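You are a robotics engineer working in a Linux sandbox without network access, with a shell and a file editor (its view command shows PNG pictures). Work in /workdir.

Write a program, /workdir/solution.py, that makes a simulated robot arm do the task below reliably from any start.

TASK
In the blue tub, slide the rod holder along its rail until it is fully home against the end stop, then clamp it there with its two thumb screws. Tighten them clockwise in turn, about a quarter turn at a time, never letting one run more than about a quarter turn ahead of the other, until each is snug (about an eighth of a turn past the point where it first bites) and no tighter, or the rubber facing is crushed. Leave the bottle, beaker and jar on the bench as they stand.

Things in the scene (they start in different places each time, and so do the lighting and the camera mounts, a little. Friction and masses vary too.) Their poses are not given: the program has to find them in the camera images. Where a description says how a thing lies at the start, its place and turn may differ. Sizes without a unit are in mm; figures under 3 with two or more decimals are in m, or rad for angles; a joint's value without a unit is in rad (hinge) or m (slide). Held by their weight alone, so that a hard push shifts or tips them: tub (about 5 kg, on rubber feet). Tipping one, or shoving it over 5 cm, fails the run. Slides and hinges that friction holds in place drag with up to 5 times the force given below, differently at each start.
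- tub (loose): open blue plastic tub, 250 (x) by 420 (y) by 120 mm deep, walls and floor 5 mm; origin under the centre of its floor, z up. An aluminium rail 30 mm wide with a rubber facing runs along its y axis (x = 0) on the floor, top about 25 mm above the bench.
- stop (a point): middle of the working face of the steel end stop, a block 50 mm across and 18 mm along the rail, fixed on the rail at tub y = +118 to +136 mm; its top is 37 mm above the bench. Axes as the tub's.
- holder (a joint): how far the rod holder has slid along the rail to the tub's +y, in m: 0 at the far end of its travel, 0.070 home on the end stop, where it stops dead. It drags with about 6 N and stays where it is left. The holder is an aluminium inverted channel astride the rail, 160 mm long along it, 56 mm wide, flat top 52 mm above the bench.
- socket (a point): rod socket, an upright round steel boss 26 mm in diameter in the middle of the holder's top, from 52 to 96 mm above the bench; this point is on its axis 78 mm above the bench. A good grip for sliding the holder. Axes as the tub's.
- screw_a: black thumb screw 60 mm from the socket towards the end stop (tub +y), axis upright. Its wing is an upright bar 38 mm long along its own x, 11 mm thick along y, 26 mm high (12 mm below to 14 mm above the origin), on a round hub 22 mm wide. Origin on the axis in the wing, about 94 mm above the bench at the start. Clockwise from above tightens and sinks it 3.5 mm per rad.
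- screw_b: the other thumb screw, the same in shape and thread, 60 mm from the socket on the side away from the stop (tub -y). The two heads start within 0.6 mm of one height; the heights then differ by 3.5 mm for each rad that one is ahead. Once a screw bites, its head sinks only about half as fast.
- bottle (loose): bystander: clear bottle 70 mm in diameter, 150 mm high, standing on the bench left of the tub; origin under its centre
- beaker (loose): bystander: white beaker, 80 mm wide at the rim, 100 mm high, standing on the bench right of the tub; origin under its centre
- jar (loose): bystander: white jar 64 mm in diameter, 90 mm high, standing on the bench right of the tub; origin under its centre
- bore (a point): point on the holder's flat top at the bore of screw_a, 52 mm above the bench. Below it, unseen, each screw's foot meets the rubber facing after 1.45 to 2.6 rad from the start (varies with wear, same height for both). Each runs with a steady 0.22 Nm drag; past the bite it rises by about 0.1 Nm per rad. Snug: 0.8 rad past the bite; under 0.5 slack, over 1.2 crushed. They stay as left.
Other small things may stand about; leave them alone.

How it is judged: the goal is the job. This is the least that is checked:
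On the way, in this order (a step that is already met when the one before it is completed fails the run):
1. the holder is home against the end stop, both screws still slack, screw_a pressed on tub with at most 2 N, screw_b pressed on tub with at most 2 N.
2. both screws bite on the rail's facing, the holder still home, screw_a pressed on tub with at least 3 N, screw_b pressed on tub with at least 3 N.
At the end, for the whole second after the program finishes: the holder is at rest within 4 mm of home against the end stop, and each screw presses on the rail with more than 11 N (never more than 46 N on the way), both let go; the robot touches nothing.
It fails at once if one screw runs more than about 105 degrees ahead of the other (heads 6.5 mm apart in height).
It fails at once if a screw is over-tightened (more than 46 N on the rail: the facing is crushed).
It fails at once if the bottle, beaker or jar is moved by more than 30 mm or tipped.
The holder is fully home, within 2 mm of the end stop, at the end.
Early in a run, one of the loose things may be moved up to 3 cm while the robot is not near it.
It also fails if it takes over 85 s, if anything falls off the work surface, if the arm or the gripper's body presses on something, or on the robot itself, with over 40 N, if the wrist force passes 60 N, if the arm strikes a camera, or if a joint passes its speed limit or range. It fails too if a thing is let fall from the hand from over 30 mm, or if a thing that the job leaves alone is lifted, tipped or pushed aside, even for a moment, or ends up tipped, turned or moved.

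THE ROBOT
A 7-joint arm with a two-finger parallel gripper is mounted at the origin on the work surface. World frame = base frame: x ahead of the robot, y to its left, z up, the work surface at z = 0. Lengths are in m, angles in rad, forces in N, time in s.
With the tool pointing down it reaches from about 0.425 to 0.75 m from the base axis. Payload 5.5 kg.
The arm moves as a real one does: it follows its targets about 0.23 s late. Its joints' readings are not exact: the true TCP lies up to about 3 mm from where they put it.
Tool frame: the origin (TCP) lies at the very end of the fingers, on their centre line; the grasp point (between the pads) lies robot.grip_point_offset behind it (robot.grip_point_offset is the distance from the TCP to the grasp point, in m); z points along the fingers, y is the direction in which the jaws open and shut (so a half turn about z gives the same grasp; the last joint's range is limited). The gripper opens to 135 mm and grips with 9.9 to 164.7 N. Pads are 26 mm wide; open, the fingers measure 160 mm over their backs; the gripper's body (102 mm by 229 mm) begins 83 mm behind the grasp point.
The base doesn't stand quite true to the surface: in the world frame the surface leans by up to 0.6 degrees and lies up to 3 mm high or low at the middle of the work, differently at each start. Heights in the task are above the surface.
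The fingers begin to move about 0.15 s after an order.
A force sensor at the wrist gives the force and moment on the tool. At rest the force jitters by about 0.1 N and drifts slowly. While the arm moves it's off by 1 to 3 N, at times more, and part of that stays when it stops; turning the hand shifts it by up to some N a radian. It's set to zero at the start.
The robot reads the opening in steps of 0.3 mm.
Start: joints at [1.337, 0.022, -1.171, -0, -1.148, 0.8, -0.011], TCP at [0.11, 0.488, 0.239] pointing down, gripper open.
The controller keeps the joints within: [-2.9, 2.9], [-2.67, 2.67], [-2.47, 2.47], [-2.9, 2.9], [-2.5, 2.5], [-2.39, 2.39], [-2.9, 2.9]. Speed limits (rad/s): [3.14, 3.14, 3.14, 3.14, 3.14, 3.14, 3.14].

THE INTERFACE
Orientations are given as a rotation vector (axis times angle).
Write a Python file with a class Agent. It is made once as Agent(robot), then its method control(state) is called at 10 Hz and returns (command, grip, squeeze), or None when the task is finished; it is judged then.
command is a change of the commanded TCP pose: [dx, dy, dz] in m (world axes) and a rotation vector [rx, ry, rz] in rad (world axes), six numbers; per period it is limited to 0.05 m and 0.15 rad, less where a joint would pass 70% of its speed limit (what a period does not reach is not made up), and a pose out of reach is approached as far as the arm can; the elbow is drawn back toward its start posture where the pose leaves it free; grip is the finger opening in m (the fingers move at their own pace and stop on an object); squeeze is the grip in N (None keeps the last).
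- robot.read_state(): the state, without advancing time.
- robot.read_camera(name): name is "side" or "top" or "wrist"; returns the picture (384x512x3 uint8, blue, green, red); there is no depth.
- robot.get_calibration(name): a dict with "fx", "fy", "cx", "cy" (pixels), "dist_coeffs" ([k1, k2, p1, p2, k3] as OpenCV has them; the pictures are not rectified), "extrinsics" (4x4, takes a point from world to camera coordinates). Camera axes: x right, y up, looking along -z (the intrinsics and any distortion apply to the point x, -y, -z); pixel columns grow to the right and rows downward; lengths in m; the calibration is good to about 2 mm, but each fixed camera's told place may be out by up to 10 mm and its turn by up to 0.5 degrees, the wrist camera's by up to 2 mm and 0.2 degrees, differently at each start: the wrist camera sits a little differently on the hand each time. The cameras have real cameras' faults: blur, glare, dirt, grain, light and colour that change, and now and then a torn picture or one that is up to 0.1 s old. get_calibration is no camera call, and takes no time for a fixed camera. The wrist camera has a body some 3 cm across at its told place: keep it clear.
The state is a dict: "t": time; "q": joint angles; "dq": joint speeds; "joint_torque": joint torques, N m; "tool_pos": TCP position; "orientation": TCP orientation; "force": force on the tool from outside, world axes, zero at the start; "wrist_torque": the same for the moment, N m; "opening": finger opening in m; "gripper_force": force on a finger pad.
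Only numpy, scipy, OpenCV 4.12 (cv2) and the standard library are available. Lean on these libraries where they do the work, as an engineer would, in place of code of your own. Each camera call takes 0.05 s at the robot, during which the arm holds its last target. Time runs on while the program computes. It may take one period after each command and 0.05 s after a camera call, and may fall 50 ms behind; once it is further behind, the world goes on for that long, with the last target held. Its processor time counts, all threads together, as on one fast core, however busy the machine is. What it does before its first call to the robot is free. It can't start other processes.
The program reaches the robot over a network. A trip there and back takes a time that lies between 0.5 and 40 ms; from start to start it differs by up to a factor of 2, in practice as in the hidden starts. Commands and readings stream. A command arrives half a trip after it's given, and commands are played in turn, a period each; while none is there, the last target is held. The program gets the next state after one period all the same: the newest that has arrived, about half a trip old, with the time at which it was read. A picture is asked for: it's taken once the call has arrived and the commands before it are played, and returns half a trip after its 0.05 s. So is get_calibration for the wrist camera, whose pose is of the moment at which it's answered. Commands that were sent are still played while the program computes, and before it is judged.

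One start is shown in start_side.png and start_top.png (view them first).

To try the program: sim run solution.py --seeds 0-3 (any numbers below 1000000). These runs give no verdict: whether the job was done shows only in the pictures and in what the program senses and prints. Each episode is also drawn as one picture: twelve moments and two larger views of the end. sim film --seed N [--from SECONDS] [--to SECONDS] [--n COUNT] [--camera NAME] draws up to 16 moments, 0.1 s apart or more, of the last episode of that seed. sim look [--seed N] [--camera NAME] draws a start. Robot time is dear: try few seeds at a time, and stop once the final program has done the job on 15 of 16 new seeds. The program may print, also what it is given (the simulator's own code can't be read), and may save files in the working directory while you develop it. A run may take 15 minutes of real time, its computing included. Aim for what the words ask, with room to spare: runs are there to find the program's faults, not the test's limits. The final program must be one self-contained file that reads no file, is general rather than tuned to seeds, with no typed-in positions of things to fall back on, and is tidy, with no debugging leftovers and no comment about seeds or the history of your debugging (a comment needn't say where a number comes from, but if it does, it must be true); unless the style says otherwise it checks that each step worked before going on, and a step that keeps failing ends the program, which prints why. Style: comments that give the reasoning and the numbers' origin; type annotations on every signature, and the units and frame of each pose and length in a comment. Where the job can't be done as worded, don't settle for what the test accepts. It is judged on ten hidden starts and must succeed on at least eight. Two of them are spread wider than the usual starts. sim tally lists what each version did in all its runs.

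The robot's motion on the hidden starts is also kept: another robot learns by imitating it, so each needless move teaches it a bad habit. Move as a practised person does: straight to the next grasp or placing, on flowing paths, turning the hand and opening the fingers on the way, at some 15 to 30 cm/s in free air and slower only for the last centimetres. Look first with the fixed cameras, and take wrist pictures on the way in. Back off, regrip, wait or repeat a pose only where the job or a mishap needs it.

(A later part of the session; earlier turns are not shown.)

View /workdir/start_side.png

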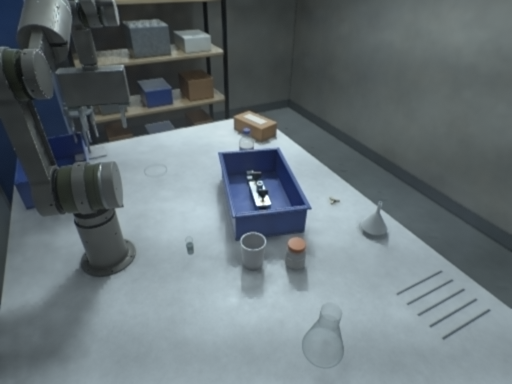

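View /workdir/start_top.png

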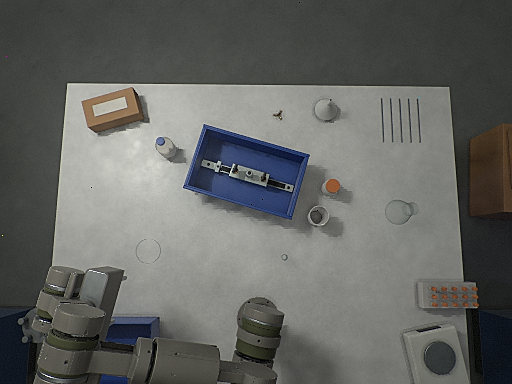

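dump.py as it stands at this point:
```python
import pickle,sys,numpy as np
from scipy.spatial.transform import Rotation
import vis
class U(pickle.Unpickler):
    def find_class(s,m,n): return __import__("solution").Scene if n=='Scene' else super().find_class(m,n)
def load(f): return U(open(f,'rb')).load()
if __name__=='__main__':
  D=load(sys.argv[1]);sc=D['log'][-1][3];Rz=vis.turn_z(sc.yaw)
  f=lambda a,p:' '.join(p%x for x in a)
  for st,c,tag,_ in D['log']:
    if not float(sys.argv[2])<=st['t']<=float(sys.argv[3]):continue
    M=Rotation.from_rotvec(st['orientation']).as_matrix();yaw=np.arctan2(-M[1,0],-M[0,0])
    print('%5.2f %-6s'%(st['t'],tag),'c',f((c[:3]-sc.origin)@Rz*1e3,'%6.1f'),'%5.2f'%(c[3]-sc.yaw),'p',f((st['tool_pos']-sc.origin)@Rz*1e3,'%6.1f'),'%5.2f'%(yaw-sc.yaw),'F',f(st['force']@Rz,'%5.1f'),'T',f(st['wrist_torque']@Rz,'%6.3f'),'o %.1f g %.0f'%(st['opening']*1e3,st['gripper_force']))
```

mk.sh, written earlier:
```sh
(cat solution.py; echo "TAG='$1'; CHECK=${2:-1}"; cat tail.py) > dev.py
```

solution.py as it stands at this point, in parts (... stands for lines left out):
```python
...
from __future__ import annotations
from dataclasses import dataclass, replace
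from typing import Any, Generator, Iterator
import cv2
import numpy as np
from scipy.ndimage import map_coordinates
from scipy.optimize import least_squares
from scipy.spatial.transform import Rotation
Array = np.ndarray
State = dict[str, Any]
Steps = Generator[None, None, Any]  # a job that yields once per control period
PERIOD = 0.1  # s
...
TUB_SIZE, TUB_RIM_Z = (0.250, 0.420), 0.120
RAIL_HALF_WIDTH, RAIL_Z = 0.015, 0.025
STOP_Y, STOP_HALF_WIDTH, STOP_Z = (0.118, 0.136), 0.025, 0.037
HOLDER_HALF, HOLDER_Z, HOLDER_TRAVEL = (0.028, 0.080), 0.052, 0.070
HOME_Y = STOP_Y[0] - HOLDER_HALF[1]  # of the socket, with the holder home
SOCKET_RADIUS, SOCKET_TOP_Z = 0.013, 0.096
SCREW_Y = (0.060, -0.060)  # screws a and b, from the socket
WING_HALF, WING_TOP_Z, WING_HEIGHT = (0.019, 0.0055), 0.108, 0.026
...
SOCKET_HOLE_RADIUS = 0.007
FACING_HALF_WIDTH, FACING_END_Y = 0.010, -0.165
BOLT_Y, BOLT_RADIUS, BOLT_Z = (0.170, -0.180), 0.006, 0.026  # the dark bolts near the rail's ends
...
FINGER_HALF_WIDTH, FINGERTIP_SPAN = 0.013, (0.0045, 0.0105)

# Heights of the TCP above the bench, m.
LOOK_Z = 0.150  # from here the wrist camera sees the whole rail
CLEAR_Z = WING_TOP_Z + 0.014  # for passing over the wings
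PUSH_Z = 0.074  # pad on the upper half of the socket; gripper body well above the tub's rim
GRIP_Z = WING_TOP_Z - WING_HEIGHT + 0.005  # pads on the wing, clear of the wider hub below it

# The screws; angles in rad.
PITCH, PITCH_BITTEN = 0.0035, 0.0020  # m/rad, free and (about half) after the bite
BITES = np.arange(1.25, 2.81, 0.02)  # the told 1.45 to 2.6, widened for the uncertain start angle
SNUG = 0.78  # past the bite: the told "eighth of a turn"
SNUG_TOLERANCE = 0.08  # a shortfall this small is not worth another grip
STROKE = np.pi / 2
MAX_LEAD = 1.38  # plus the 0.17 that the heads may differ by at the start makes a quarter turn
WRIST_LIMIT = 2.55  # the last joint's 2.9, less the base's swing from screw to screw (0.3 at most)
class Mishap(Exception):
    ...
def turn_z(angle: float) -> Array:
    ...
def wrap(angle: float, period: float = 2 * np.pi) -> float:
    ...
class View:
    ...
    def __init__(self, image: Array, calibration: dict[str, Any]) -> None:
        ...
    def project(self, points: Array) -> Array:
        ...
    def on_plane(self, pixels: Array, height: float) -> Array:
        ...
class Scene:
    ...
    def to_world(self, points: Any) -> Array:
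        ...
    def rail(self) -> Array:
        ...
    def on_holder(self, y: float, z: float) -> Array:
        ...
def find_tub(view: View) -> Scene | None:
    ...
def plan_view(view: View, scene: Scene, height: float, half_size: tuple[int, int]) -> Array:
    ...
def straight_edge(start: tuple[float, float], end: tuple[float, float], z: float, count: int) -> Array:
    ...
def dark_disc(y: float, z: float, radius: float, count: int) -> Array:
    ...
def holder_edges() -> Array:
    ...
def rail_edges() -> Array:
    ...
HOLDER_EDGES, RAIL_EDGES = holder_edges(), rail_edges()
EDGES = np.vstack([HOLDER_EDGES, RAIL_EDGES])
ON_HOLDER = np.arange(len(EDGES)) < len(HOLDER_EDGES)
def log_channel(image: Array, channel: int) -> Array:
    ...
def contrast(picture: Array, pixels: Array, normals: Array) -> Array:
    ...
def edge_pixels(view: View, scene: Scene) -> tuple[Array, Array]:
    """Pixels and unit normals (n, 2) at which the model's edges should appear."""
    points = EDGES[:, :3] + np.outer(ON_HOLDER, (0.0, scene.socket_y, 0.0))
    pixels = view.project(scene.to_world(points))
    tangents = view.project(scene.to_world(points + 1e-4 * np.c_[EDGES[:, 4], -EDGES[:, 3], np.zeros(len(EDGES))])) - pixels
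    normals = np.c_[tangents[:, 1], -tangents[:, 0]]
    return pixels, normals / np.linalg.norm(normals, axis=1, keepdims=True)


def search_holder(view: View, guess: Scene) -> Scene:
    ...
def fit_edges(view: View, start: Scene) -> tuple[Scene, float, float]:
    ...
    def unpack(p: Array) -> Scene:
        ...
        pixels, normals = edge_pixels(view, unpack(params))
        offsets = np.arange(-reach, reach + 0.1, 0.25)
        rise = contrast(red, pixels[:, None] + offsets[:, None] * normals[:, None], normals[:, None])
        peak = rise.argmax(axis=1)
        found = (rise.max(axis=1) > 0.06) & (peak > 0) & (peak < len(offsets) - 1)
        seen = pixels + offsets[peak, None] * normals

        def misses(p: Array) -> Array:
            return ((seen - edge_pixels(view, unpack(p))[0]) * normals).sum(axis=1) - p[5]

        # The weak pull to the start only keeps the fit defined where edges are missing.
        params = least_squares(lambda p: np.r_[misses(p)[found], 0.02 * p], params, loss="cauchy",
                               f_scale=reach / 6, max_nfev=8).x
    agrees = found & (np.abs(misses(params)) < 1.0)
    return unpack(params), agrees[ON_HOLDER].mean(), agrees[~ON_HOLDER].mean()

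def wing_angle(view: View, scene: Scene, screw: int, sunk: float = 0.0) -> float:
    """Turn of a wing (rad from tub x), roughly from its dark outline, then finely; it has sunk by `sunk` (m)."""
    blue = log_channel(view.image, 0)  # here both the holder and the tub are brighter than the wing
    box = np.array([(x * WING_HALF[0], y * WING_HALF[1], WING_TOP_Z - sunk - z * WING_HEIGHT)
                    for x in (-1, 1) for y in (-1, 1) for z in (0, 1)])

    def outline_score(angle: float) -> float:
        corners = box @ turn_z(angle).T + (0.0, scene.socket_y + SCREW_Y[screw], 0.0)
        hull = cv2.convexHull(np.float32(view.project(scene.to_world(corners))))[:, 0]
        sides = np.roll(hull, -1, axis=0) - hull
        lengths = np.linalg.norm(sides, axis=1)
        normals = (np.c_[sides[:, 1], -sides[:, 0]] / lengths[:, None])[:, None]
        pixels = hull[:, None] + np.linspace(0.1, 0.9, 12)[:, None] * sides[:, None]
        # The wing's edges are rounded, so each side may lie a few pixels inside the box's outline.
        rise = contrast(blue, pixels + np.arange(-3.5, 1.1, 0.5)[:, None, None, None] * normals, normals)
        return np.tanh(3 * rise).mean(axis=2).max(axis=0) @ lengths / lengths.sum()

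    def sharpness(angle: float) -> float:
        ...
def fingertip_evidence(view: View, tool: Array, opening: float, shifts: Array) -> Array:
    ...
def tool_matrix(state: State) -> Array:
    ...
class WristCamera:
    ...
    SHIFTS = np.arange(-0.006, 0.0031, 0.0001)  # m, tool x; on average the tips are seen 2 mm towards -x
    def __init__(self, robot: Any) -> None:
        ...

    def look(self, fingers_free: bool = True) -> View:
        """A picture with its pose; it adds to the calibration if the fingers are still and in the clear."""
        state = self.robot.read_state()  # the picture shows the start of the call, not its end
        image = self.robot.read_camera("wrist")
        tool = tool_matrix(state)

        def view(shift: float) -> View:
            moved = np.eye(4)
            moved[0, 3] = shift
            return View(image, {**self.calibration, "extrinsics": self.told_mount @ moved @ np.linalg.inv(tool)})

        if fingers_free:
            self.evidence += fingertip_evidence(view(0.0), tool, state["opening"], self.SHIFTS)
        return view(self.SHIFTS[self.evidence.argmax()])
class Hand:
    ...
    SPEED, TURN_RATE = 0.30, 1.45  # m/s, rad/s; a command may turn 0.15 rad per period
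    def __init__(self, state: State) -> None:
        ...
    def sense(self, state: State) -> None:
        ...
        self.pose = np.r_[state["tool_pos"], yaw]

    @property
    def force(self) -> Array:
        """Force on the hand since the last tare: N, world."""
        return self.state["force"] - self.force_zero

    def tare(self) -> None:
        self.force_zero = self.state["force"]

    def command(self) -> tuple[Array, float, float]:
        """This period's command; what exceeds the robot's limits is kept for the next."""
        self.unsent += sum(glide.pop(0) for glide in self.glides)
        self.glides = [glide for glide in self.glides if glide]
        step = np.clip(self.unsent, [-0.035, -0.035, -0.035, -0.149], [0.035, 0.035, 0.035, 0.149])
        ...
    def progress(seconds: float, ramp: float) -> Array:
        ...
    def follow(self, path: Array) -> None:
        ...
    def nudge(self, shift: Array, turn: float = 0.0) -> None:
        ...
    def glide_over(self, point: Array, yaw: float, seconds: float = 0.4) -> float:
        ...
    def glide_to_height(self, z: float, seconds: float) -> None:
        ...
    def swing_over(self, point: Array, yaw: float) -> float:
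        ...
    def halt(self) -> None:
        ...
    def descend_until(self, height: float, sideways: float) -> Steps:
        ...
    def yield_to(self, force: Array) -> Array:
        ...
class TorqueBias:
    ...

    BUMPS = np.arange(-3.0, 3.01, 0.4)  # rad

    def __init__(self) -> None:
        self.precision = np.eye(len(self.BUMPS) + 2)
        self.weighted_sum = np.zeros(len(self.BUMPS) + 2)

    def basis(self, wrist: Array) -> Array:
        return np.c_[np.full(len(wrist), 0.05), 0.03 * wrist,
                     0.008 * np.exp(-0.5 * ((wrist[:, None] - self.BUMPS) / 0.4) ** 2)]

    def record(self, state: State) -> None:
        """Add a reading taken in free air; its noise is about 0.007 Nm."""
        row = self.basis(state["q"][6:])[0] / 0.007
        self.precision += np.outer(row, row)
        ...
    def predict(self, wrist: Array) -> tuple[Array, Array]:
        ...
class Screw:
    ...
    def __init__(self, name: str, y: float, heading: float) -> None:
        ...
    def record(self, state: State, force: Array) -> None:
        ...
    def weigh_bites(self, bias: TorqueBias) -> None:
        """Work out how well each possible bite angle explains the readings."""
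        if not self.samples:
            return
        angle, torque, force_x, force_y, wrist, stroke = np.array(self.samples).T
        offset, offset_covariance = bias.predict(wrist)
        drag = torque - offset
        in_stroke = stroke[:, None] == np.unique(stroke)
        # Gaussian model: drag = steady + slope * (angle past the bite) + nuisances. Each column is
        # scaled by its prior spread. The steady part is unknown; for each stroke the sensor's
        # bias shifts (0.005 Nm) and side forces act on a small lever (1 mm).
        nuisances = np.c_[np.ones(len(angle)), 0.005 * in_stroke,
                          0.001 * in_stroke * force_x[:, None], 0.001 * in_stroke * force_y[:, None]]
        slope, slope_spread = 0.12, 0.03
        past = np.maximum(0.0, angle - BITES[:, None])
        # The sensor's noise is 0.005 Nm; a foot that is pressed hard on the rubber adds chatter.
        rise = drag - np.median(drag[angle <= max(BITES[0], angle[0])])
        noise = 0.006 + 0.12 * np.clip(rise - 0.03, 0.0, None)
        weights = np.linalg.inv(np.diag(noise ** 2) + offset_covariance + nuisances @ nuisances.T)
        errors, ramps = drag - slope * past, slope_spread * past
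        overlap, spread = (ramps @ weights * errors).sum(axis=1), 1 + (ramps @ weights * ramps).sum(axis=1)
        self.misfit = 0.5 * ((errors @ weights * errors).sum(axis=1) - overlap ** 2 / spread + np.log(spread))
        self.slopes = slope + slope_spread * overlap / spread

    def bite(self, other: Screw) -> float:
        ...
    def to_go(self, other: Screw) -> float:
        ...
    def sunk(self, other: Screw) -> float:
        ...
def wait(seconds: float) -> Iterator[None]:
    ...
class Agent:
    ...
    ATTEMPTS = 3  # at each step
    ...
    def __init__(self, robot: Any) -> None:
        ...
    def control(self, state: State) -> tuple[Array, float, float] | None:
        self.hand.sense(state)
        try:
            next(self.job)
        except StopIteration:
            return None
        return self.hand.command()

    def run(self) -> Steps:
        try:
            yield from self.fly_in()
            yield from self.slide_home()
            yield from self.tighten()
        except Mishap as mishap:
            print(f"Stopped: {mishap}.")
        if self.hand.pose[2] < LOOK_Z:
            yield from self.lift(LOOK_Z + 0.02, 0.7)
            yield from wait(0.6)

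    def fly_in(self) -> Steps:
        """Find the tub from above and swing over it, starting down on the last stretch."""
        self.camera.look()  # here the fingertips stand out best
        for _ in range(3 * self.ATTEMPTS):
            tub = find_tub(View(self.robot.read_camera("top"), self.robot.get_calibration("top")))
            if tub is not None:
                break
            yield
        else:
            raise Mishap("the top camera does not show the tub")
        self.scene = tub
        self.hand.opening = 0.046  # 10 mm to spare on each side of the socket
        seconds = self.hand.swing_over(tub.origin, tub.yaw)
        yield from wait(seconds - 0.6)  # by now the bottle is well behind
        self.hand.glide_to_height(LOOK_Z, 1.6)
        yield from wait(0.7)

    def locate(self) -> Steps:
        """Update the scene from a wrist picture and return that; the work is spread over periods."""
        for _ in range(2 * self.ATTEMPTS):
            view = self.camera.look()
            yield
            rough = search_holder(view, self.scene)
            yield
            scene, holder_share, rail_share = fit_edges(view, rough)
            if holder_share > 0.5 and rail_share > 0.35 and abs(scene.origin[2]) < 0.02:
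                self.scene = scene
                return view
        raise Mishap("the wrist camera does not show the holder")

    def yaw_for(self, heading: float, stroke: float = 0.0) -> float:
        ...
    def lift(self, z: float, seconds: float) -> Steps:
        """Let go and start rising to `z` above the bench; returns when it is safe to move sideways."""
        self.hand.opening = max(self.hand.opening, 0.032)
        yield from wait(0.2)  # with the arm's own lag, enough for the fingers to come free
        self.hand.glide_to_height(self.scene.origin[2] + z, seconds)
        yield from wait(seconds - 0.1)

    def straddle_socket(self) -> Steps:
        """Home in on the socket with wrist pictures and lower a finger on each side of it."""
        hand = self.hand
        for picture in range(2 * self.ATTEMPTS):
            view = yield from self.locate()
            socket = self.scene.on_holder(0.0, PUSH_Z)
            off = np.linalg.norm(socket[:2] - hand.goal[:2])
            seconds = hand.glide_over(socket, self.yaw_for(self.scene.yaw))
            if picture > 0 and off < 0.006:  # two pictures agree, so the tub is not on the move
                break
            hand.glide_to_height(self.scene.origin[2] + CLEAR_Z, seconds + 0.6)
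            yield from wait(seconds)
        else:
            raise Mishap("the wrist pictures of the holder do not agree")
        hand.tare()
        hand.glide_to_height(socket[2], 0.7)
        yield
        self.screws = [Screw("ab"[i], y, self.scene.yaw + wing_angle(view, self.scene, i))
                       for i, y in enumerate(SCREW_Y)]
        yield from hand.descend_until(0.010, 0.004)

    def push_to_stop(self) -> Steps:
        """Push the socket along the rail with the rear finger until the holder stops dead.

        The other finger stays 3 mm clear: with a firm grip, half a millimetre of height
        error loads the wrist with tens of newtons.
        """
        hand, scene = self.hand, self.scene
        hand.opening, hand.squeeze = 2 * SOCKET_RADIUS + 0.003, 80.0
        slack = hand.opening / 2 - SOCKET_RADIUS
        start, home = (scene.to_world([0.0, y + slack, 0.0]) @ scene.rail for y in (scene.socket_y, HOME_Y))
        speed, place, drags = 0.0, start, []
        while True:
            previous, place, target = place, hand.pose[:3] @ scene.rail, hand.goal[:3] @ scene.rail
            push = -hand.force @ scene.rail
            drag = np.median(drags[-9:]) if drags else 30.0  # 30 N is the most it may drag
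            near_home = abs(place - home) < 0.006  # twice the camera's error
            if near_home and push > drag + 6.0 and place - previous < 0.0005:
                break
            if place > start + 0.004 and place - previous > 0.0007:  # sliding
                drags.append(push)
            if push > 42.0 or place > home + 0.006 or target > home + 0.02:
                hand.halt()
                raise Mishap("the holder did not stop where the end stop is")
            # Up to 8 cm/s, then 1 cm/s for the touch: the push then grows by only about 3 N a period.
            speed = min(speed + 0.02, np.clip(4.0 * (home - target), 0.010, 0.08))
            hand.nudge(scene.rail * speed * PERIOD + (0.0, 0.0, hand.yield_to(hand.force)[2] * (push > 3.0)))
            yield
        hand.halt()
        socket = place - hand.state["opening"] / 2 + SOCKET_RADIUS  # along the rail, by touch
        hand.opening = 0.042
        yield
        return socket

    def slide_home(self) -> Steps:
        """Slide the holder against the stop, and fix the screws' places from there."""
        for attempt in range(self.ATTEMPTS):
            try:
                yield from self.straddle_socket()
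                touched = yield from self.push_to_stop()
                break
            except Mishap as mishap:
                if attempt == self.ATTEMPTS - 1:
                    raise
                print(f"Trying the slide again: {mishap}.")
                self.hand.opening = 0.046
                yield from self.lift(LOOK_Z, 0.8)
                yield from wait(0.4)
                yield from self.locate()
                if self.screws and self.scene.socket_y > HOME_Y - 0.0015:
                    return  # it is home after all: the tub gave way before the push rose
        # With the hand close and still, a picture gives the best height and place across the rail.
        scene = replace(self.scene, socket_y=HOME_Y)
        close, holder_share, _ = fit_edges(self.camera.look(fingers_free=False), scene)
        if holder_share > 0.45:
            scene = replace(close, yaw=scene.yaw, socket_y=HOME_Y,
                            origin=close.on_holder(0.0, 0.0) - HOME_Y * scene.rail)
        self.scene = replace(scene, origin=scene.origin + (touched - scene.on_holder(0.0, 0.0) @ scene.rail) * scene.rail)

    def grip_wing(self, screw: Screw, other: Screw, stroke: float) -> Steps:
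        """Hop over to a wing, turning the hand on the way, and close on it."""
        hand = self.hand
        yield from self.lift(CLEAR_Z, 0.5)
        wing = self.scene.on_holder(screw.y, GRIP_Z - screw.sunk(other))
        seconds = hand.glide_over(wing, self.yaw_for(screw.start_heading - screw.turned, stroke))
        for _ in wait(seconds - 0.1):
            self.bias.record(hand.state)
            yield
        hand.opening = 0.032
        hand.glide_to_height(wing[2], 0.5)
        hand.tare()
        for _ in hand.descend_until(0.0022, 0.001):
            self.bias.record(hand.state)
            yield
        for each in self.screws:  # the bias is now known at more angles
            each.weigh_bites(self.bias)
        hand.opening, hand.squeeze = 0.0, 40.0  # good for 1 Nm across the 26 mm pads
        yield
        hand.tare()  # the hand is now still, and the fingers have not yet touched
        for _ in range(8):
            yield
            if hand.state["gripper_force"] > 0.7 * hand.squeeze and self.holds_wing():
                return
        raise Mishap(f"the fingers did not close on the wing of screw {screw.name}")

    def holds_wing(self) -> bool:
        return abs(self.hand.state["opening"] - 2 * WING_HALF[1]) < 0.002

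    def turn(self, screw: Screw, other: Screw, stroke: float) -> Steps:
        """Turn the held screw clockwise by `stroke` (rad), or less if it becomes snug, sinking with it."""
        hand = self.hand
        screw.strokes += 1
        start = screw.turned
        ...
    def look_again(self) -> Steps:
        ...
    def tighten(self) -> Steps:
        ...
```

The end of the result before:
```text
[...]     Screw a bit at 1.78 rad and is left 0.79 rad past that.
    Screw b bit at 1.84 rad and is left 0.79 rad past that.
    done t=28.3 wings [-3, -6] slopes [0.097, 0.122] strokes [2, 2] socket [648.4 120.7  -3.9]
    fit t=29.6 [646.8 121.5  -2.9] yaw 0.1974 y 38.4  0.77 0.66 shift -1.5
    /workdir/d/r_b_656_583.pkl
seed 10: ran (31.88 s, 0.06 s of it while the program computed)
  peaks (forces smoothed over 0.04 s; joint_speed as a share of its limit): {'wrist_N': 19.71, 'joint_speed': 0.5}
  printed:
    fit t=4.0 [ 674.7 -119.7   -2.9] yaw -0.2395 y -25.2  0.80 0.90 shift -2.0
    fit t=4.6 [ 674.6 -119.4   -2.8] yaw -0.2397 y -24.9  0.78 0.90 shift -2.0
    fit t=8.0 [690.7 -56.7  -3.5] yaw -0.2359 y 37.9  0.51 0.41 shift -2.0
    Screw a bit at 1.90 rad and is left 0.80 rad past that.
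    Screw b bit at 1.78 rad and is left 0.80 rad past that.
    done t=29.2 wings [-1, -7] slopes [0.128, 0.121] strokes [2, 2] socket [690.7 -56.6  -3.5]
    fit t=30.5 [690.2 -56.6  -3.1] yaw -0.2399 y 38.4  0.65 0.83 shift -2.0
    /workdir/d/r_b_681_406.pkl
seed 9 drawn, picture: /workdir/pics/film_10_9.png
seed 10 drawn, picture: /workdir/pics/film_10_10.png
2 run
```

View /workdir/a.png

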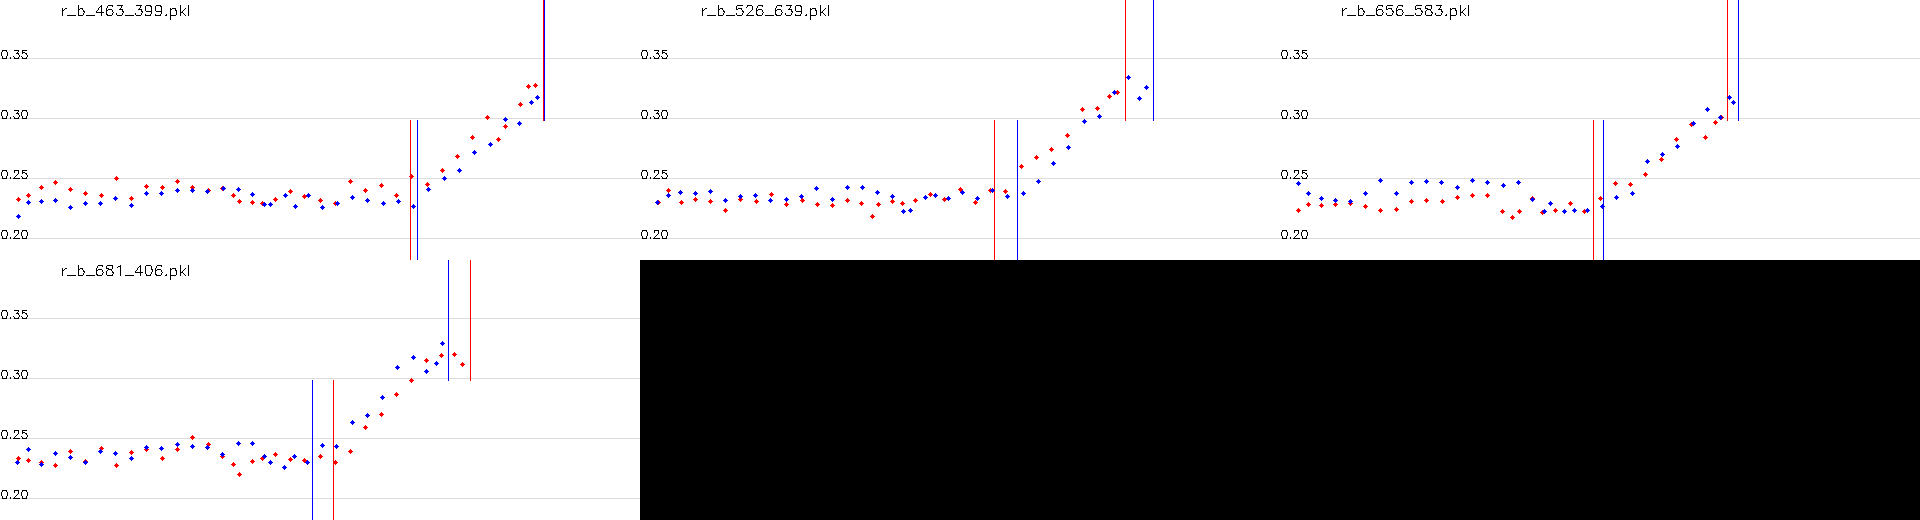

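```bash
cd /workdir; cat > chk.py <<'E'
from dump import *
import solution as S
for f in sys.argv[1:]:
    D=load(f);sc=D['log'][-1][3];Rz=S.turn_z(sc.yaw);print(f)
    for i,q in D['fits']:
        print('   fit',i,'x at a,b: %.1f %.1f  z %.1f'%(*[((q.to_world([0,S.HOME_Y+y,0])-sc.origin)@Rz)[0]*1e3 for y in S.SCREW_Y],(q.origin-sc.origin)[2]*1e3))
    seg=[];L=D['log']
    for k,(st,c,tag,_) in enumerate(L):
        if tag=='turn':
            if L[k-1][2]!='turn':seg.append([]);f0=L[k-3][0]['force']
            seg[-1].append(np.r_[(st['tool_pos']-sc.origin)@Rz*1e3,(st['force']-f0)@Rz])
    for s in seg:
        s=np.array(s);print('   start p',s[2,:2].round(1),'F',s[2,3:].round(0),' end p',s[-1,:2].round(1),'F',s[-1,3:].round(0),'max',np.abs(s[:,3:]).max(0).round(0))
    P=np.array([st['force']@Rz for st,c,tag,_ in L if tag=='push_t']);print('   push drag %.0f max'%np.median(-P[5:,1]),np.abs(P).max(0).round(0))
E
python3 chk.py d/r_b*
cat > ov.py <<'E'
from dump import *
from solution import *
o=[]
for f in sys.argv[1:]:
  D=load(f)
  for i,q in D['fits']:
    v=View(*D['pics'][i][:2]);im=cv2.resize(v.image,None,fx=1.9,fy=1.9,interpolation=cv2.INTER_CUBIC)
    for p in edge_pixels(v,q)[0]: cv2.circle(im,tuple(int(c) for c in np.round(p*1.9+.45)),1,(0,0,255),-1)
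    o.append(im[130:540])
if len(o)%2:o.append(o[0]*0)
cv2.imwrite('a0.png',np.vstack([np.hstack(o[i:i+2]) for i in range(0,len(o),2)]))
E
python3 ov.py d/r_b_656*
```

View /workdir/a0.png

```text
d/r_b_463_399.pkl
   fit 1 x at a,b: -0.3 -0.4  z 0.4
   fit 2 x at a,b: -0.6 -0.6  z 0.3
   fit 3 x at a,b: -0.1 0.1  z 0.0
   fit 4 x at a,b: -0.1 -0.3  z 0.4
   start p [ 0.  98.2] F [ 1. -3.  1.]  end p [ 1. 99.] F [1. 1. 0.] max [2. 4. 3.]
   start p [  0.2 -21.9] F [-1. -4.  1.]  end p [  0.4 -21.9] F [ 1. -0. -0.] max [ 1. 13.  3.]
   start p [ 1.2 98.6] F [ 0.  0. -2.]  end p [ 1.5 98.2] F [ 7. -5. -3.] max [9. 5. 4.]
   start p [  0.5 -21.9] F [ 0.  1. -1.]  end p [  0.6 -22. ] F [ 4. -6. -2.] max [5. 6. 2.]
   start p [ 0.1 98.1] F [ 0. -3.  1.]  end p [ 0.1 98.2] F [ 1. -2.  0.] max [1. 6. 1.]
   push drag 14 max [ 8. 20. 15.]
d/r_b_526_639.pkl
   fit 1 x at a,b: -0.6 -0.5  z -0.5
   fit 2 x at a,b: -0.6 -0.6  z -0.4
   fit 3 x at a,b: -0.4 0.4  z 0.0
   fit 4 x at a,b: -0.4 -0.4  z -0.8
   start p [-0.  98.1] F [ 0. -7.  2.]  end p [-0.5 97.8] F [ 3. -6.  2.] max [4. 8. 3.]
   start p [  0.3 -21.8] F [-1. -7.  7.]  end p [ -0.4 -22.7] F [-1. -5.  3.] max [ 3. 15.  7.]
   start p [-0.3 98.7] F [-2. -0.  1.]  end p [ 0.1 98.7] F [ 8. -9. -1.] max [8. 9. 3.]
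   start p [ -0.2 -21.3] F [-3.  0.  3.]  end p [  0.4 -22. ] F [ 3. -0. -1.] max [4. 4. 6.]
   push drag 13 max [ 3. 21. 13.]
d/r_b_656_583.pkl
   fit 1 x at a,b: -0.5 -2.2  z -0.3
   fit 2 x at a,b: -1.7 -1.9  z 1.6
   fit 3 x at a,b: -1.6 -1.6  z 1.4
   fit 4 x at a,b: -0.6 0.6  z 0.0
   fit 5 x at a,b: -1.1 -1.7  z 1.1
   start p [ 0.1 98.5] F [  0. -12.   1.]  end p [ 0.3 98.5] F [  1. -10.   2.] max [ 1. 13.  3.]
   start p [  0.1 -22.1] F [-1. -5.  2.]  end p [ -0.5 -22.8] F [-2. -5.  2.] max [ 2. 14.  3.]
   start p [ 0.2 98.6] F [0. 0. 1.]  end p [ 0.9 98.1] F [ 2. -0. -0.] max [2. 2. 2.]
   start p [ -0.2 -22. ] F [-5.  1.  4.]  end p [ -0.2 -22. ] F [-1. -5.  1.] max [8. 5. 6.]
   push drag 13 max [ 5. 22. 13.]
d/r_b_681_406.pkl
   fit 1 x at a,b: -0.6 -0.6  z 0.6
   fit 2 x at a,b: -0.8 -0.8  z 0.7
   fit 3 x at a,b: -0.2 0.2  z 0.0
   fit 4 x at a,b: -0.5 -0.5  z 0.4
   start p [ 0.  98.6] F [-0. -0.  1.]  end p [ 0.1 98.7] F [2. 0. 0.] max [2. 1. 3.]
   start p [ -0.1 -21.5] F [-1. -1.  1.]  end p [ -0.4 -21.8] F [-2. -2. -4.] max [3. 6. 5.]
   start p [ 0.1 98.6] F [ 0. -0.  1.]  end p [ 0.2 98.6] F [-1. -1.  3.] max [1. 1. 3.]
   start p [ -0.2 -22.2] F [-6.  1.  2.]  end p [ -0.8 -22.1] F [-4.  5. -4.] max [7. 5. 5.]
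   push drag 12 max [ 5. 19. 14.]
```

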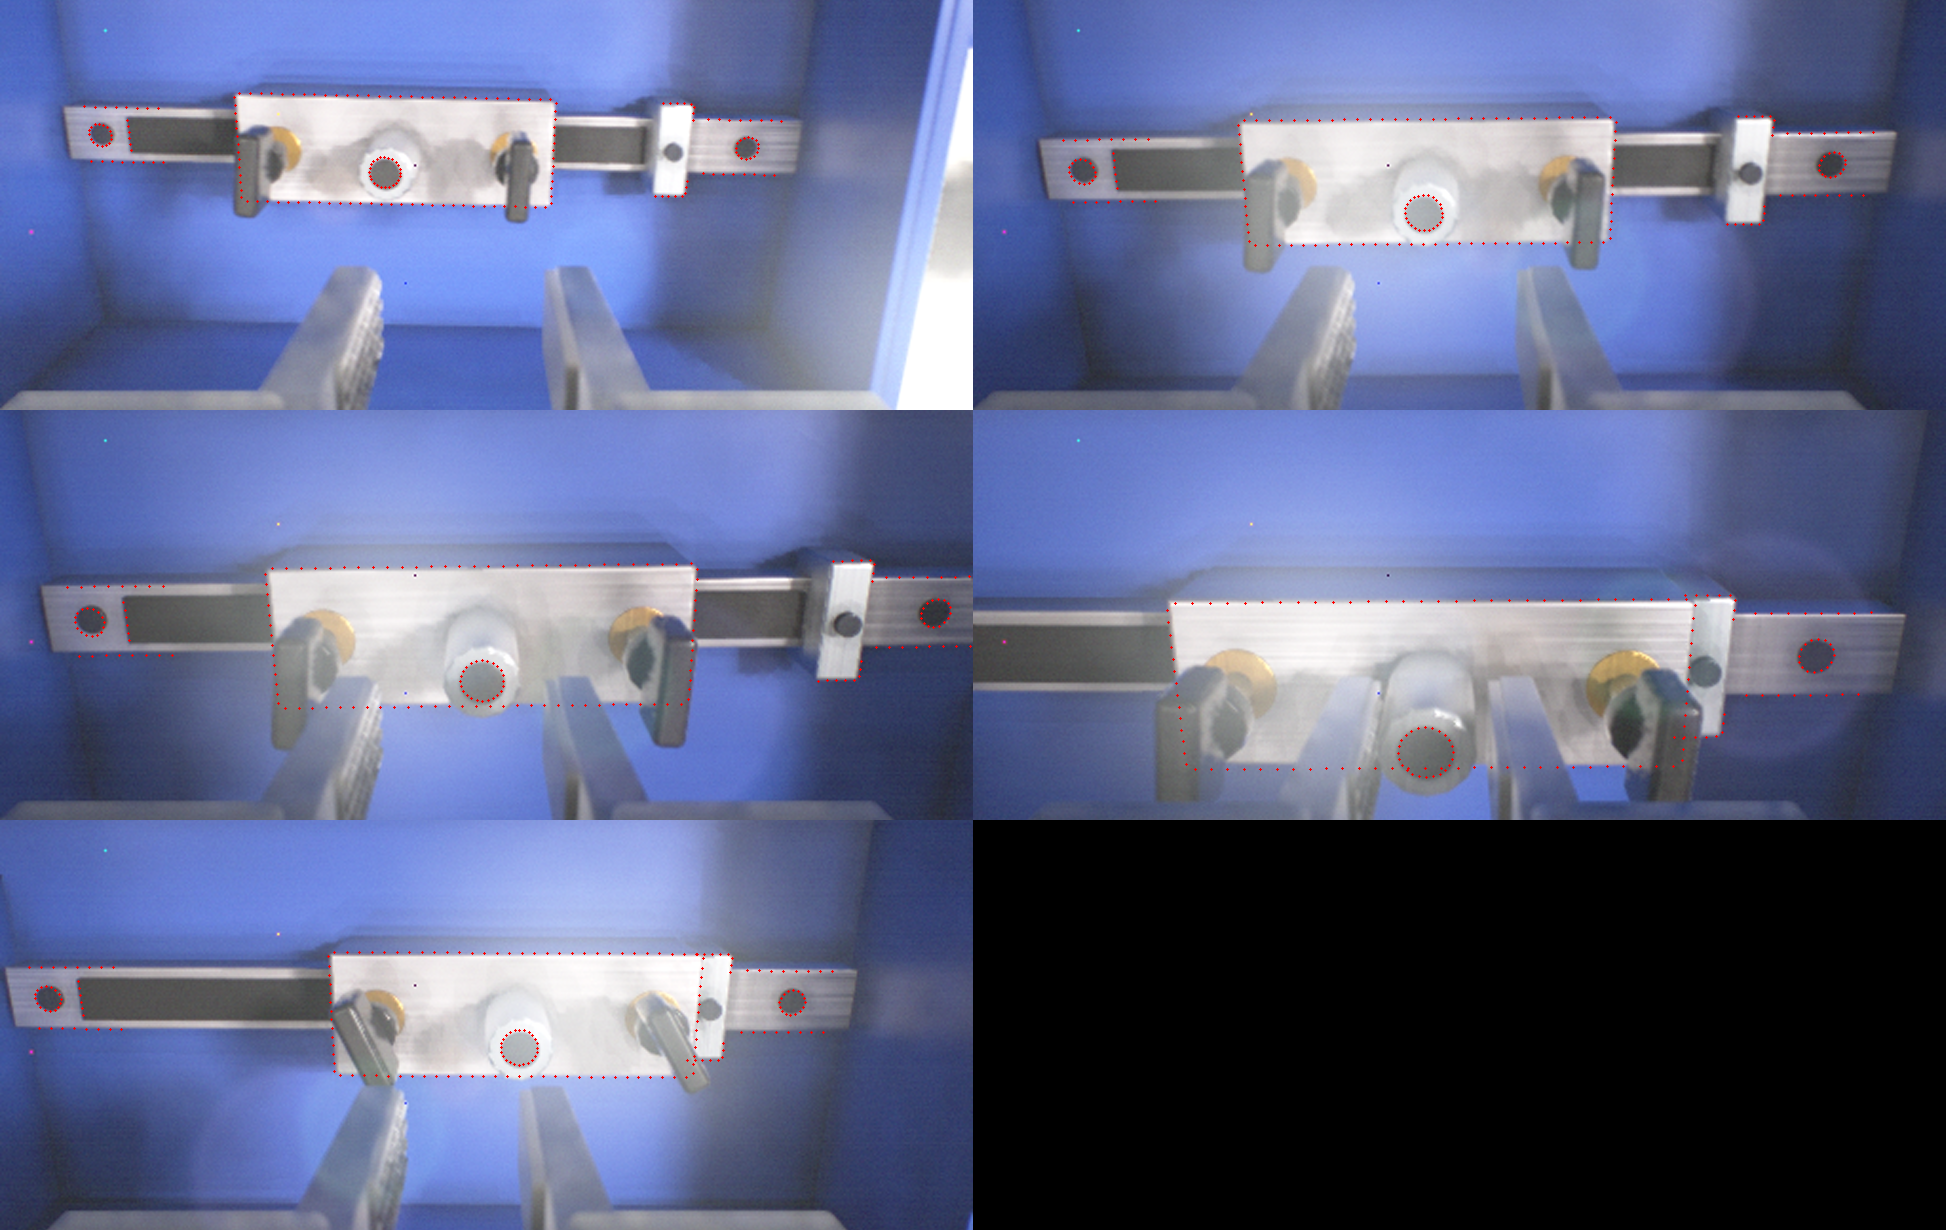

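```bash
cd /workdir; python3 - <<'E'
s=open('solution.py').read()
def rep(a,b):
    global s
    assert s.count(a)==1,a
    s=s.replace(a,b)
rep('''            yield from self.tighten()
        except Mishap as mishap:
            print(f"Stopped: {mishap}.")
        if self.hand.pose[2] < LOOK_Z:
            yield from self.lift(LOOK_Z + 0.02, 0.7)
            yield from wait(0.6)
''','''            yield from self.tighten()
            yield from self.withdraw()
            self.check_home()
        except Mishap as mishap:
            print(f"Stopped: {mishap}.")
            yield from self.withdraw()

    def withdraw(self) -> Steps:
        """Let go and rise out of the tub, if the hand is in it."""
        if self.hand.pose[2] < LOOK_Z:
            yield from self.lift(LOOK_Z + 0.02, 0.7)
            yield from wait(0.6)

    def check_home(self) -> None:
        """Say whether a last wrist picture shows the clamped holder against the stop."""
        for _ in range(self.ATTEMPTS):
            scene, holder_share, rail_share = fit_edges(self.camera.look(fingers_free=False), self.scene)
            if holder_share > 0.35 and rail_share > 0.3:
                gap = HOME_Y - scene.socket_y
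                if gap > 0.002:
                    raise Mishap(f"the holder is clamped {1e3 * gap:.1f} mm short of the end stop")
                print(f"The holder is clamped at home (gap seen: {1e3 * gap:.1f} mm).")
                return
        print("The last pictures are too poor to confirm that the holder is still home.")
''')
rep('''        if holder_share > 0.45:
            scene = replace(close, yaw=scene.yaw, socket_y=HOME_Y,
                            origin=close.on_holder(0.0, 0.0) - HOME_Y * scene.rail)
        self.scene = replace(scene, origin=scene.origin + (touched - scene.on_holder(0.0, 0.0) @ scene.rail) * scene.rail)
''','''        socket = (close if holder_share > 0.35 else scene).on_holder(0.0, 0.0)  # the fingers hide many edges
        self.scene = replace(scene, origin=socket + (touched - socket @ scene.rail - HOME_Y) * scene.rail)
''')
rep('''        """Push the socket along the rail with the rear finger until the holder stops dead.

        The other finger stays 3 mm clear: with a firm grip, half a millimetre of height
        error loads the wrist with tens of newtons.
''','''        """Push the socket along the rail with the rear finger until the holder stops dead.

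        The other finger stays 3 mm clear: with a firm grip, half a millimetre of height error
        loads the wrist with tens of newtons. Returns the socket's place along the rail (m, world).
''')
rep('''    tangents = view.project(scene.to_world(points + 1e-4 * np.c_[EDGES[:, 4], -EDGES[:, 3], np.zeros(len(EDGES))])) - pixels
''','''    along = np.c_[EDGES[:, 4], -EDGES[:, 3], np.zeros(len(EDGES))]
    tangents = view.project(scene.to_world(points + 1e-4 * along)) - pixels
''')
rep('''    def tare(self) -> None:
''','''    def tare(self) -> None:
        """Take the present force reading as zero."""
''')
rep('''    def holds_wing(self) -> bool:
''','''    def holds_wing(self) -> bool:
        """Whether the jaws are one wing's thickness apart, to 2 mm."""
''')
rep('''    def run(self) -> Steps:
''','''    def run(self) -> Steps:
        """The whole job."""
''')
rep('''    def basis(self, wrist: Array) -> Array:
''','''    def basis(self, wrist: Array) -> Array:
        """The model's terms at the joint angles `wrist` (rad), each scaled by its prior spread (Nm)."""
''')
rep('''        def misses(p: Array) -> Array:
''','''        def misses(p: Array) -> Array:
            """How far (px) the edges seen lie from the model's."""
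''')
rep('''    def outline_score(angle: float) -> float:
''','''    def outline_score(angle: float) -> float:
        """Mean contrast round the outline of the wing's box at this angle."""
''')
rep('''        def view(shift: float) -> View:
''','''        def view(shift: float) -> View:
            """The picture, for a mounting at which things appear moved by `shift` (m, tool x)."""
''')
rep("        slope, slope_spread = 0.12, 0.03\n","        slope, slope_spread = 0.12, 0.03  # Nm/rad; told as about 0.1, measured as 0.10 to 0.14\n")
rep('''        errors, ramps = drag''','''        # The slope is integrated out in closed form, for all bite angles at once.
        errors, ramps = drag''')
rep("        hand.opening = 0.042\n","        hand.opening = 0.042  # takes the finger off the socket\n")
rep("        self.hand.opening = max(self.hand.opening, 0.032)","        self.hand.opening = max(self.hand.opening, WING_OPENING)")
rep("        hand.opening = 0.032\n","        hand.opening = WING_OPENING\n")
rep("self.hand.opening = 0.046  # 10 mm to spare on each side of the socket","self.hand.opening = SOCKET_OPENING")
s=s.replace("self.hand.opening = 0.046","self.hand.opening = SOCKET_OPENING")
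rep("\n# The screws; angles","# Jaw openings that leave 10 mm to spare on each side, m.\nSOCKET_OPENING, WING_OPENING = 0.046, 0.032\n\n# The screws; angles")
rep("        yield from hand.descend_until(0.010, 0.004)","        yield from hand.descend_until(0.010, 0.004)  # the rest flows into the push")
rep("        for _ in hand.descend_until(0.0022, 0.001):","        for _ in hand.descend_until(0.0022, 0.001):  # the rest is made up while the fingers close")
rep("        \"\"\"Update the scene from a wrist picture and return that; the work is spread over periods.\"\"\"","        \"\"\"Update the scene from a wrist picture, which is returned; the work is spread over periods.\"\"\"")
open('solution.py','w').write(s)
E
sh mk.sh f 0; cat >> dev.py <<'E'
_A=Agent
class Agent(_A):
    n=0;m=0
    def push_to_stop(s):
        s.n+=1
        g=super().push_to_stop()
        if s.n>1: return (yield from g)
        for i,_ in enumerate(g):
            if i==6: s.hand.halt(); raise Mishap('injected')
            yield
    def turn(s,*a):
        s.m+=1
        for i,_ in enumerate(super().turn(*a)):
            if s.m==3 and i==6: s.hand.halt(); raise Mishap('injected')
            yield
E
sim run dev.py --seeds 4; awk 'length>120' solution.py; sed -n '/^class Agent/,$p' solution.py
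```

```text
seed 4: ran (9.63 s)
  peaks (forces smoothed over 0.04 s; joint_speed as a share of its limit): {'wrist_N': 13.73, 'joint_speed': 0.17}
  printed:
    fit t=3.5 [ 5.984e+02  1.160e+01 -5.000e-01] yaw -0.2866 y 12.5  0.87 0.97 shift -0.2
    fit t=4.1 [ 5.987e+02  1.160e+01 -3.000e-01] yaw -0.2867 y 12.5  0.76 0.88 shift 0.3
    Trying the slide again: injected.
    fit t=7.1 [606.5  40.8   1. ] yaw -0.2859 y 42.9  0.41 0.66 shift -0.3
    fit t=7.3 [606.2  41.3   1.2] yaw -0.2857 y 43.3  0.40 0.67 shift -0.8
    fit t=7.6 [606.2  41.    1. ] yaw -0.2859 y 43.0  0.44 0.65 shift -0.8
    fit t=7.8 [606.2  41.    0.9] yaw -0.2862 y 43.1  0.45 0.65 shift -0.8
    fit t=8.1 [606.3  41.    0.8] yaw -0.2859 y 43.1  0.45 0.67 shift -0.8
    fit t=8.3 [606.1  41.    1. ] yaw -0.2863 y 43.1  0.46 0.64 shift -0.9
    Stopped: the wrist camera does not show the holder.
    done t=8.3 wings [-2, -5] slopes [0.0, 0.0] strokes [0, 0] socket [ 5.987e+02  1.160e+01 -3.000e-01]
    /workdir/d/r_f_595_499.pkl
seed 4 drawn, picture: /workdir/pics/film_11_4.png
1 run
class Agent:
    """Runs the job as one generator that is advanced once per control period."""

    ATTEMPTS = 3  # at each step
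    scene: Scene

    def __init__(self, robot: Any) -> None:
        cv2.setNumThreads(1)
        self.robot = robot
        self.hand = Hand(robot.read_state())
        self.camera = WristCamera(robot)
        self.screws: list[Screw] = []
        self.bias = TorqueBias()
        self.job = self.run()

    def control(self, state: State) -> tuple[Array, float, float] | None:
        self.hand.sense(state)
        try:
            next(self.job)
        except StopIteration:
            return None
        return self.hand.command()

    def run(self) -> Steps:
        """The whole job."""
        try:
            yield from self.fly_in()
            yield from self.slide_home()
            yield from self.tighten()
            yield from self.withdraw()
            self.check_home()
        except Mishap as mishap:
            print(f"Stopped: {mishap}.")
            yield from self.withdraw()

    def withdraw(self) -> Steps:
        """Let go and rise out of the tub, if the hand is in it."""
        if self.hand.pose[2] < LOOK_Z:
            yield from self.lift(LOOK_Z + 0.02, 0.7)
            yield from wait(0.6)

    def check_home(self) -> None:
        """Say whether a last wrist picture shows the clamped holder against the stop."""
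        for _ in range(self.ATTEMPTS):
            scene, holder_share, rail_share = fit_edges(self.camera.look(fingers_free=False), self.scene)
            if holder_share > 0.35 and rail_share > 0.3:
                gap = HOME_Y - scene.socket_y
                if gap > 0.002:
                    raise Mishap(f"the holder is clamped {1e3 * gap:.1f} mm short of the end stop")
                print(f"The holder is clamped at home (gap seen: {1e3 * gap:.1f} mm).")
                return
        print("The last pictures are too poor to confirm that the holder is still home.")

    def fly_in(self) -> Steps:
        """Find the tub from above and swing over it, starting down on the last stretch."""
        self.camera.look()  # here the fingertips stand out best
        for _ in range(3 * self.ATTEMPTS):
            tub = find_tub(View(self.robot.read_camera("top"), self.robot.get_calibration("top")))
            if tub is not None:
                break
            yield
        else:
            raise Mishap("the top camera does not show the tub")
        self.scene = tub
        self.hand.opening = SOCKET_OPENING
        seconds = self.hand.swing_over(tub.origin, tub.yaw)
        yield from wait(seconds - 0.6)  # by now the bottle is well behind
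        self.hand.glide_to_height(LOOK_Z, 1.6)
        yield from wait(0.7)

    def locate(self) -> Steps:
        """Update the scene from a wrist picture, which is returned; the work is spread over periods."""
        for _ in range(2 * self.ATTEMPTS):
            view = self.camera.look()
            yield
            rough = search_holder(view, self.scene)
            yield
            scene, holder_share, rail_share = fit_edges(view, rough)
            if holder_share > 0.5 and rail_share > 0.35 and abs(scene.origin[2]) < 0.02:
                self.scene = scene
                return view
        raise Mishap("the wrist camera does not show the holder")

    def yaw_for(self, heading: float, stroke: float = 0.0) -> float:
        """Nearest hand yaw in line with `heading` that leaves the wrist room to turn `stroke` clockwise."""
        hand = self.hand
        yaws = hand.goal[3] + wrap(heading - hand.goal[3], np.pi) + np.pi * np.array([0, 1, -1])
        wrists = hand.state["q"][6] + hand.pose[3] - yaws  # the last joint counts clockwise
        return yaws[np.maximum(0.0, np.maximum(wrists + stroke, -wrists) - WRIST_LIMIT).argmin()]

    def lift(self, z: float, seconds: float) -> Steps:
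        """Let go and start rising to `z` above the bench; returns when it is safe to move sideways."""
        self.hand.opening = max(self.hand.opening, WING_OPENING)
        yield from wait(0.2)  # with the arm's own lag, enough for the fingers to come free
        self.hand.glide_to_height(self.scene.origin[2] + z, seconds)
        yield from wait(seconds - 0.1)

    def straddle_socket(self) -> Steps:
        """Home in on the socket with wrist pictures and lower a finger on each side of it."""
        hand = self.hand
        for picture in range(2 * self.ATTEMPTS):
            view = yield from self.locate()
            socket = self.scene.on_holder(0.0, PUSH_Z)
            off = np.linalg.norm(socket[:2] - hand.goal[:2])
            seconds = hand.glide_over(socket, self.yaw_for(self.scene.yaw))
            if picture > 0 and off < 0.006:  # two pictures agree, so the tub is not on the move
                break
            hand.glide_to_height(self.scene.origin[2] + CLEAR_Z, seconds + 0.6)
            yield from wait(seconds)
        else:
            raise Mishap("the wrist pictures of the holder do not agree")
        hand.tare()
        hand.glide_to_height(socket[2], 0.7)
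        yield
        self.screws = [Screw("ab"[i], y, self.scene.yaw + wing_angle(view, self.scene, i))
                       for i, y in enumerate(SCREW_Y)]
        yield from hand.descend_until(0.010, 0.004)  # the rest flows into the push

    def push_to_stop(self) -> Steps:
        """Push the socket along the rail with the rear finger until the holder stops dead.

        The other finger stays 3 mm clear: with a firm grip, half a millimetre of height error
        loads the wrist with tens of newtons. Returns the socket's place along the rail (m, world).
        """
        hand, scene = self.hand, self.scene
        hand.opening, hand.squeeze = 2 * SOCKET_RADIUS + 0.003, 80.0
        slack = hand.opening / 2 - SOCKET_RADIUS
        start, home = (scene.to_world([0.0, y + slack, 0.0]) @ scene.rail for y in (scene.socket_y, HOME_Y))
        speed, place, drags = 0.0, start, []
        while True:
            previous, place, target = place, hand.pose[:3] @ scene.rail, hand.goal[:3] @ scene.rail
            push = -hand.force @ scene.rail
            drag = np.median(drags[-9:]) if drags else 30.0  # 30 N is the most it may drag
            near_home = abs(place - home) < 0.006  # twice the camera's error
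            if near_home and push > drag + 6.0 and place - previous < 0.0005:
                break
            if place > start + 0.004 and place - previous > 0.0007:  # sliding
                drags.append(push)
            if push > 42.0 or place > home + 0.006 or target > home + 0.02:
                hand.halt()
                raise Mishap("the holder did not stop where the end stop is")
            # Up to 8 cm/s, then 1 cm/s for the touch: the push then grows by only about 3 N a period.
            speed = min(speed + 0.02, np.clip(4.0 * (home - target), 0.010, 0.08))
            hand.nudge(scene.rail * speed * PERIOD + (0.0, 0.0, hand.yield_to(hand.force)[2] * (push > 3.0)))
            yield
        hand.halt()
        socket = place - hand.state["opening"] / 2 + SOCKET_RADIUS  # along the rail, by touch
        hand.opening = 0.042  # takes the finger off the socket
        yield
        return socket

    def slide_home(self) -> Steps:
        """Slide the holder against the stop, and fix the screws' places from there."""
        for attempt in range(self.ATTEMPTS):
            try:
                yield from self.straddle_socket()
                touched = yield from self.push_to_stop()
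                break
            except Mishap as mishap:
                if attempt == self.ATTEMPTS - 1:
                    raise
                print(f"Trying the slide again: {mishap}.")
                self.hand.opening = SOCKET_OPENING
                yield from self.lift(LOOK_Z, 0.8)
                yield from wait(0.4)
                yield from self.locate()
                if self.screws and self.scene.socket_y > HOME_Y - 0.0015:
                    return  # it is home after all: the tub gave way before the push rose
        # With the hand close and still, a picture gives the best height and place across the rail.
        scene = replace(self.scene, socket_y=HOME_Y)
        close, holder_share, _ = fit_edges(self.camera.look(fingers_free=False), scene)
        socket = (close if holder_share > 0.35 else scene).on_holder(0.0, 0.0)  # the fingers hide many edges
        self.scene = replace(scene, origin=socket + (touched - socket @ scene.rail - HOME_Y) * scene.rail)

    def grip_wing(self, screw: Screw, other: Screw, stroke: float) -> Steps:
        """Hop over to a wing, turning the hand on the way, and close on it."""
        hand = self.hand
        yield from self.lift(CLEAR_Z, 0.5)
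        wing = self.scene.on_holder(screw.y, GRIP_Z - screw.sunk(other))
        seconds = hand.glide_over(wing, self.yaw_for(screw.start_heading - screw.turned, stroke))
        for _ in wait(seconds - 0.1):
            self.bias.record(hand.state)
            yield
        hand.opening = WING_OPENING
        hand.glide_to_height(wing[2], 0.5)
        hand.tare()
        for _ in hand.descend_until(0.0022, 0.001):  # the rest is made up while the fingers close
            self.bias.record(hand.state)
            yield
        for each in self.screws:  # the bias is now known at more angles
            each.weigh_bites(self.bias)
        hand.opening, hand.squeeze = 0.0, 40.0  # good for 1 Nm across the 26 mm pads
        yield
        hand.tare()  # the hand is now still, and the fingers have not yet touched
        for _ in range(8):
            yield
            if hand.state["gripper_force"] > 0.7 * hand.squeeze and self.holds_wing():
                return
        raise Mishap(f"the fingers did not close on the wing of screw {screw.name}")

    def holds_wing(self) -> bool:
        """Whether the jaws are one wing's thickness apart, to 2 mm."""
        return abs(self.hand.state["opening"] - 2 * WING_HALF[1]) < 0.002

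    def turn(self, screw: Screw, other: Screw, stroke: float) -> Steps:
        """Turn the held screw clockwise by `stroke` (rad), or less if it becomes snug, sinking with it."""
        hand = self.hand
        screw.strokes += 1
        start = screw.turned
        zero = hand.goal[3] + start  # the hand's yaw at which the screw would be unturned
        ordered, rate = start, 0.0
        for _ in range(50):
            previous, screw.turned = screw.turned, zero - hand.pose[3]
            torque = hand.state["wrist_torque"][2]
            if not self.holds_wing() or np.linalg.norm(hand.force) > 45.0:
                hand.halt()
                raise Mishap(f"screw {screw.name} slipped or jammed")
            if screw.turned > start + 0.04 and screw.turned - previous > 0.02:  # it is really turning
                screw.record(hand.state, hand.force)
                screw.weigh_bites(self.bias)
            hand.squeeze = float(np.clip(90.0 * torque, hand.squeeze, 140.0))  # over twice what the torque needs
            bite = screw.bite(other)
            left = min(start + stroke, bite + SNUG) - ordered
            if left < 0.01 and ordered - screw.turned < 0.05:
                screw.turned = ordered  # the lag runs out before the fingers open
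                return
            # About ten readings per rad, and a gentle stop (2.5 rad/s2) so that the last ones still count.
            rate = min(rate + 0.35, 0.9, np.sqrt(5.0 * max(left, 0.0)), max(left, 0.0) / PERIOD)
            step = rate * PERIOD
            ordered += step
            sink = step * (PITCH if ordered < bite else PITCH_BITTEN)
            hand.nudge(hand.yield_to(hand.force) - (0.0, 0.0, sink), -step)
            yield
        raise Mishap(f"screw {screw.name} does not turn")

    def look_again(self) -> Steps:
        """After a failed grip: rise, and find the holder and the wings afresh."""
        yield from self.lift(LOOK_Z, 0.8)
        self.hand.opening = SOCKET_OPENING
        yield from wait(self.hand.glide_over(self.scene.on_holder(0.0, 0.0), self.yaw_for(self.scene.yaw)) + 0.5)
        view = yield from self.locate()
        if self.scene.socket_y < HOME_Y - 0.003:
            raise Mishap("the holder has left the end stop")
        for i, screw in enumerate(self.screws):
            seen = self.scene.yaw + wing_angle(view, self.scene, i, screw.sunk(self.screws[1 - i]))
            screw.turned += wrap(screw.start_heading - screw.turned - seen, np.pi)
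            yield

    def tighten(self) -> Steps:
        """Give the screws quarter turns in turn until both are snug."""
        screw, other = self.screws
        failures = 0
        while max(screw.to_go(other), other.to_go(screw)) > SNUG_TOLERANCE:
            stroke = min(STROKE, other.turned + MAX_LEAD - screw.turned)
            if screw.to_go(other) > SNUG_TOLERANCE and stroke > SNUG_TOLERANCE:
                stroke = min(stroke, screw.to_go(other) + 0.4)  # so as not to ask for needless wrist room
                try:
                    yield from self.grip_wing(screw, other, stroke)
                    yield from self.turn(screw, other, stroke)
                except Mishap as mishap:
                    failures += 1
                    if failures == self.ATTEMPTS:
                        raise
                    print(f"Gripping again: {mishap}.")
                    yield from self.look_again()
                    continue
            elif other.to_go(screw) <= SNUG_TOLERANCE:
                raise Mishap(f"screw {screw.name} cannot be made snug without running too far ahead")
            screw, other = other, screw
        for screw, other in (self.screws, self.screws[::-1]):
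            if screw.slopes[screw.misfit.argmin()] < 0.04:
                raise Mishap(f"the torque of screw {screw.name} shows no bite")
            bite = screw.bite(other)
            print(f"Screw {screw.name} bit at {bite:.2f} rad and is left {screw.turned - bite:.2f} rad past that.")
```

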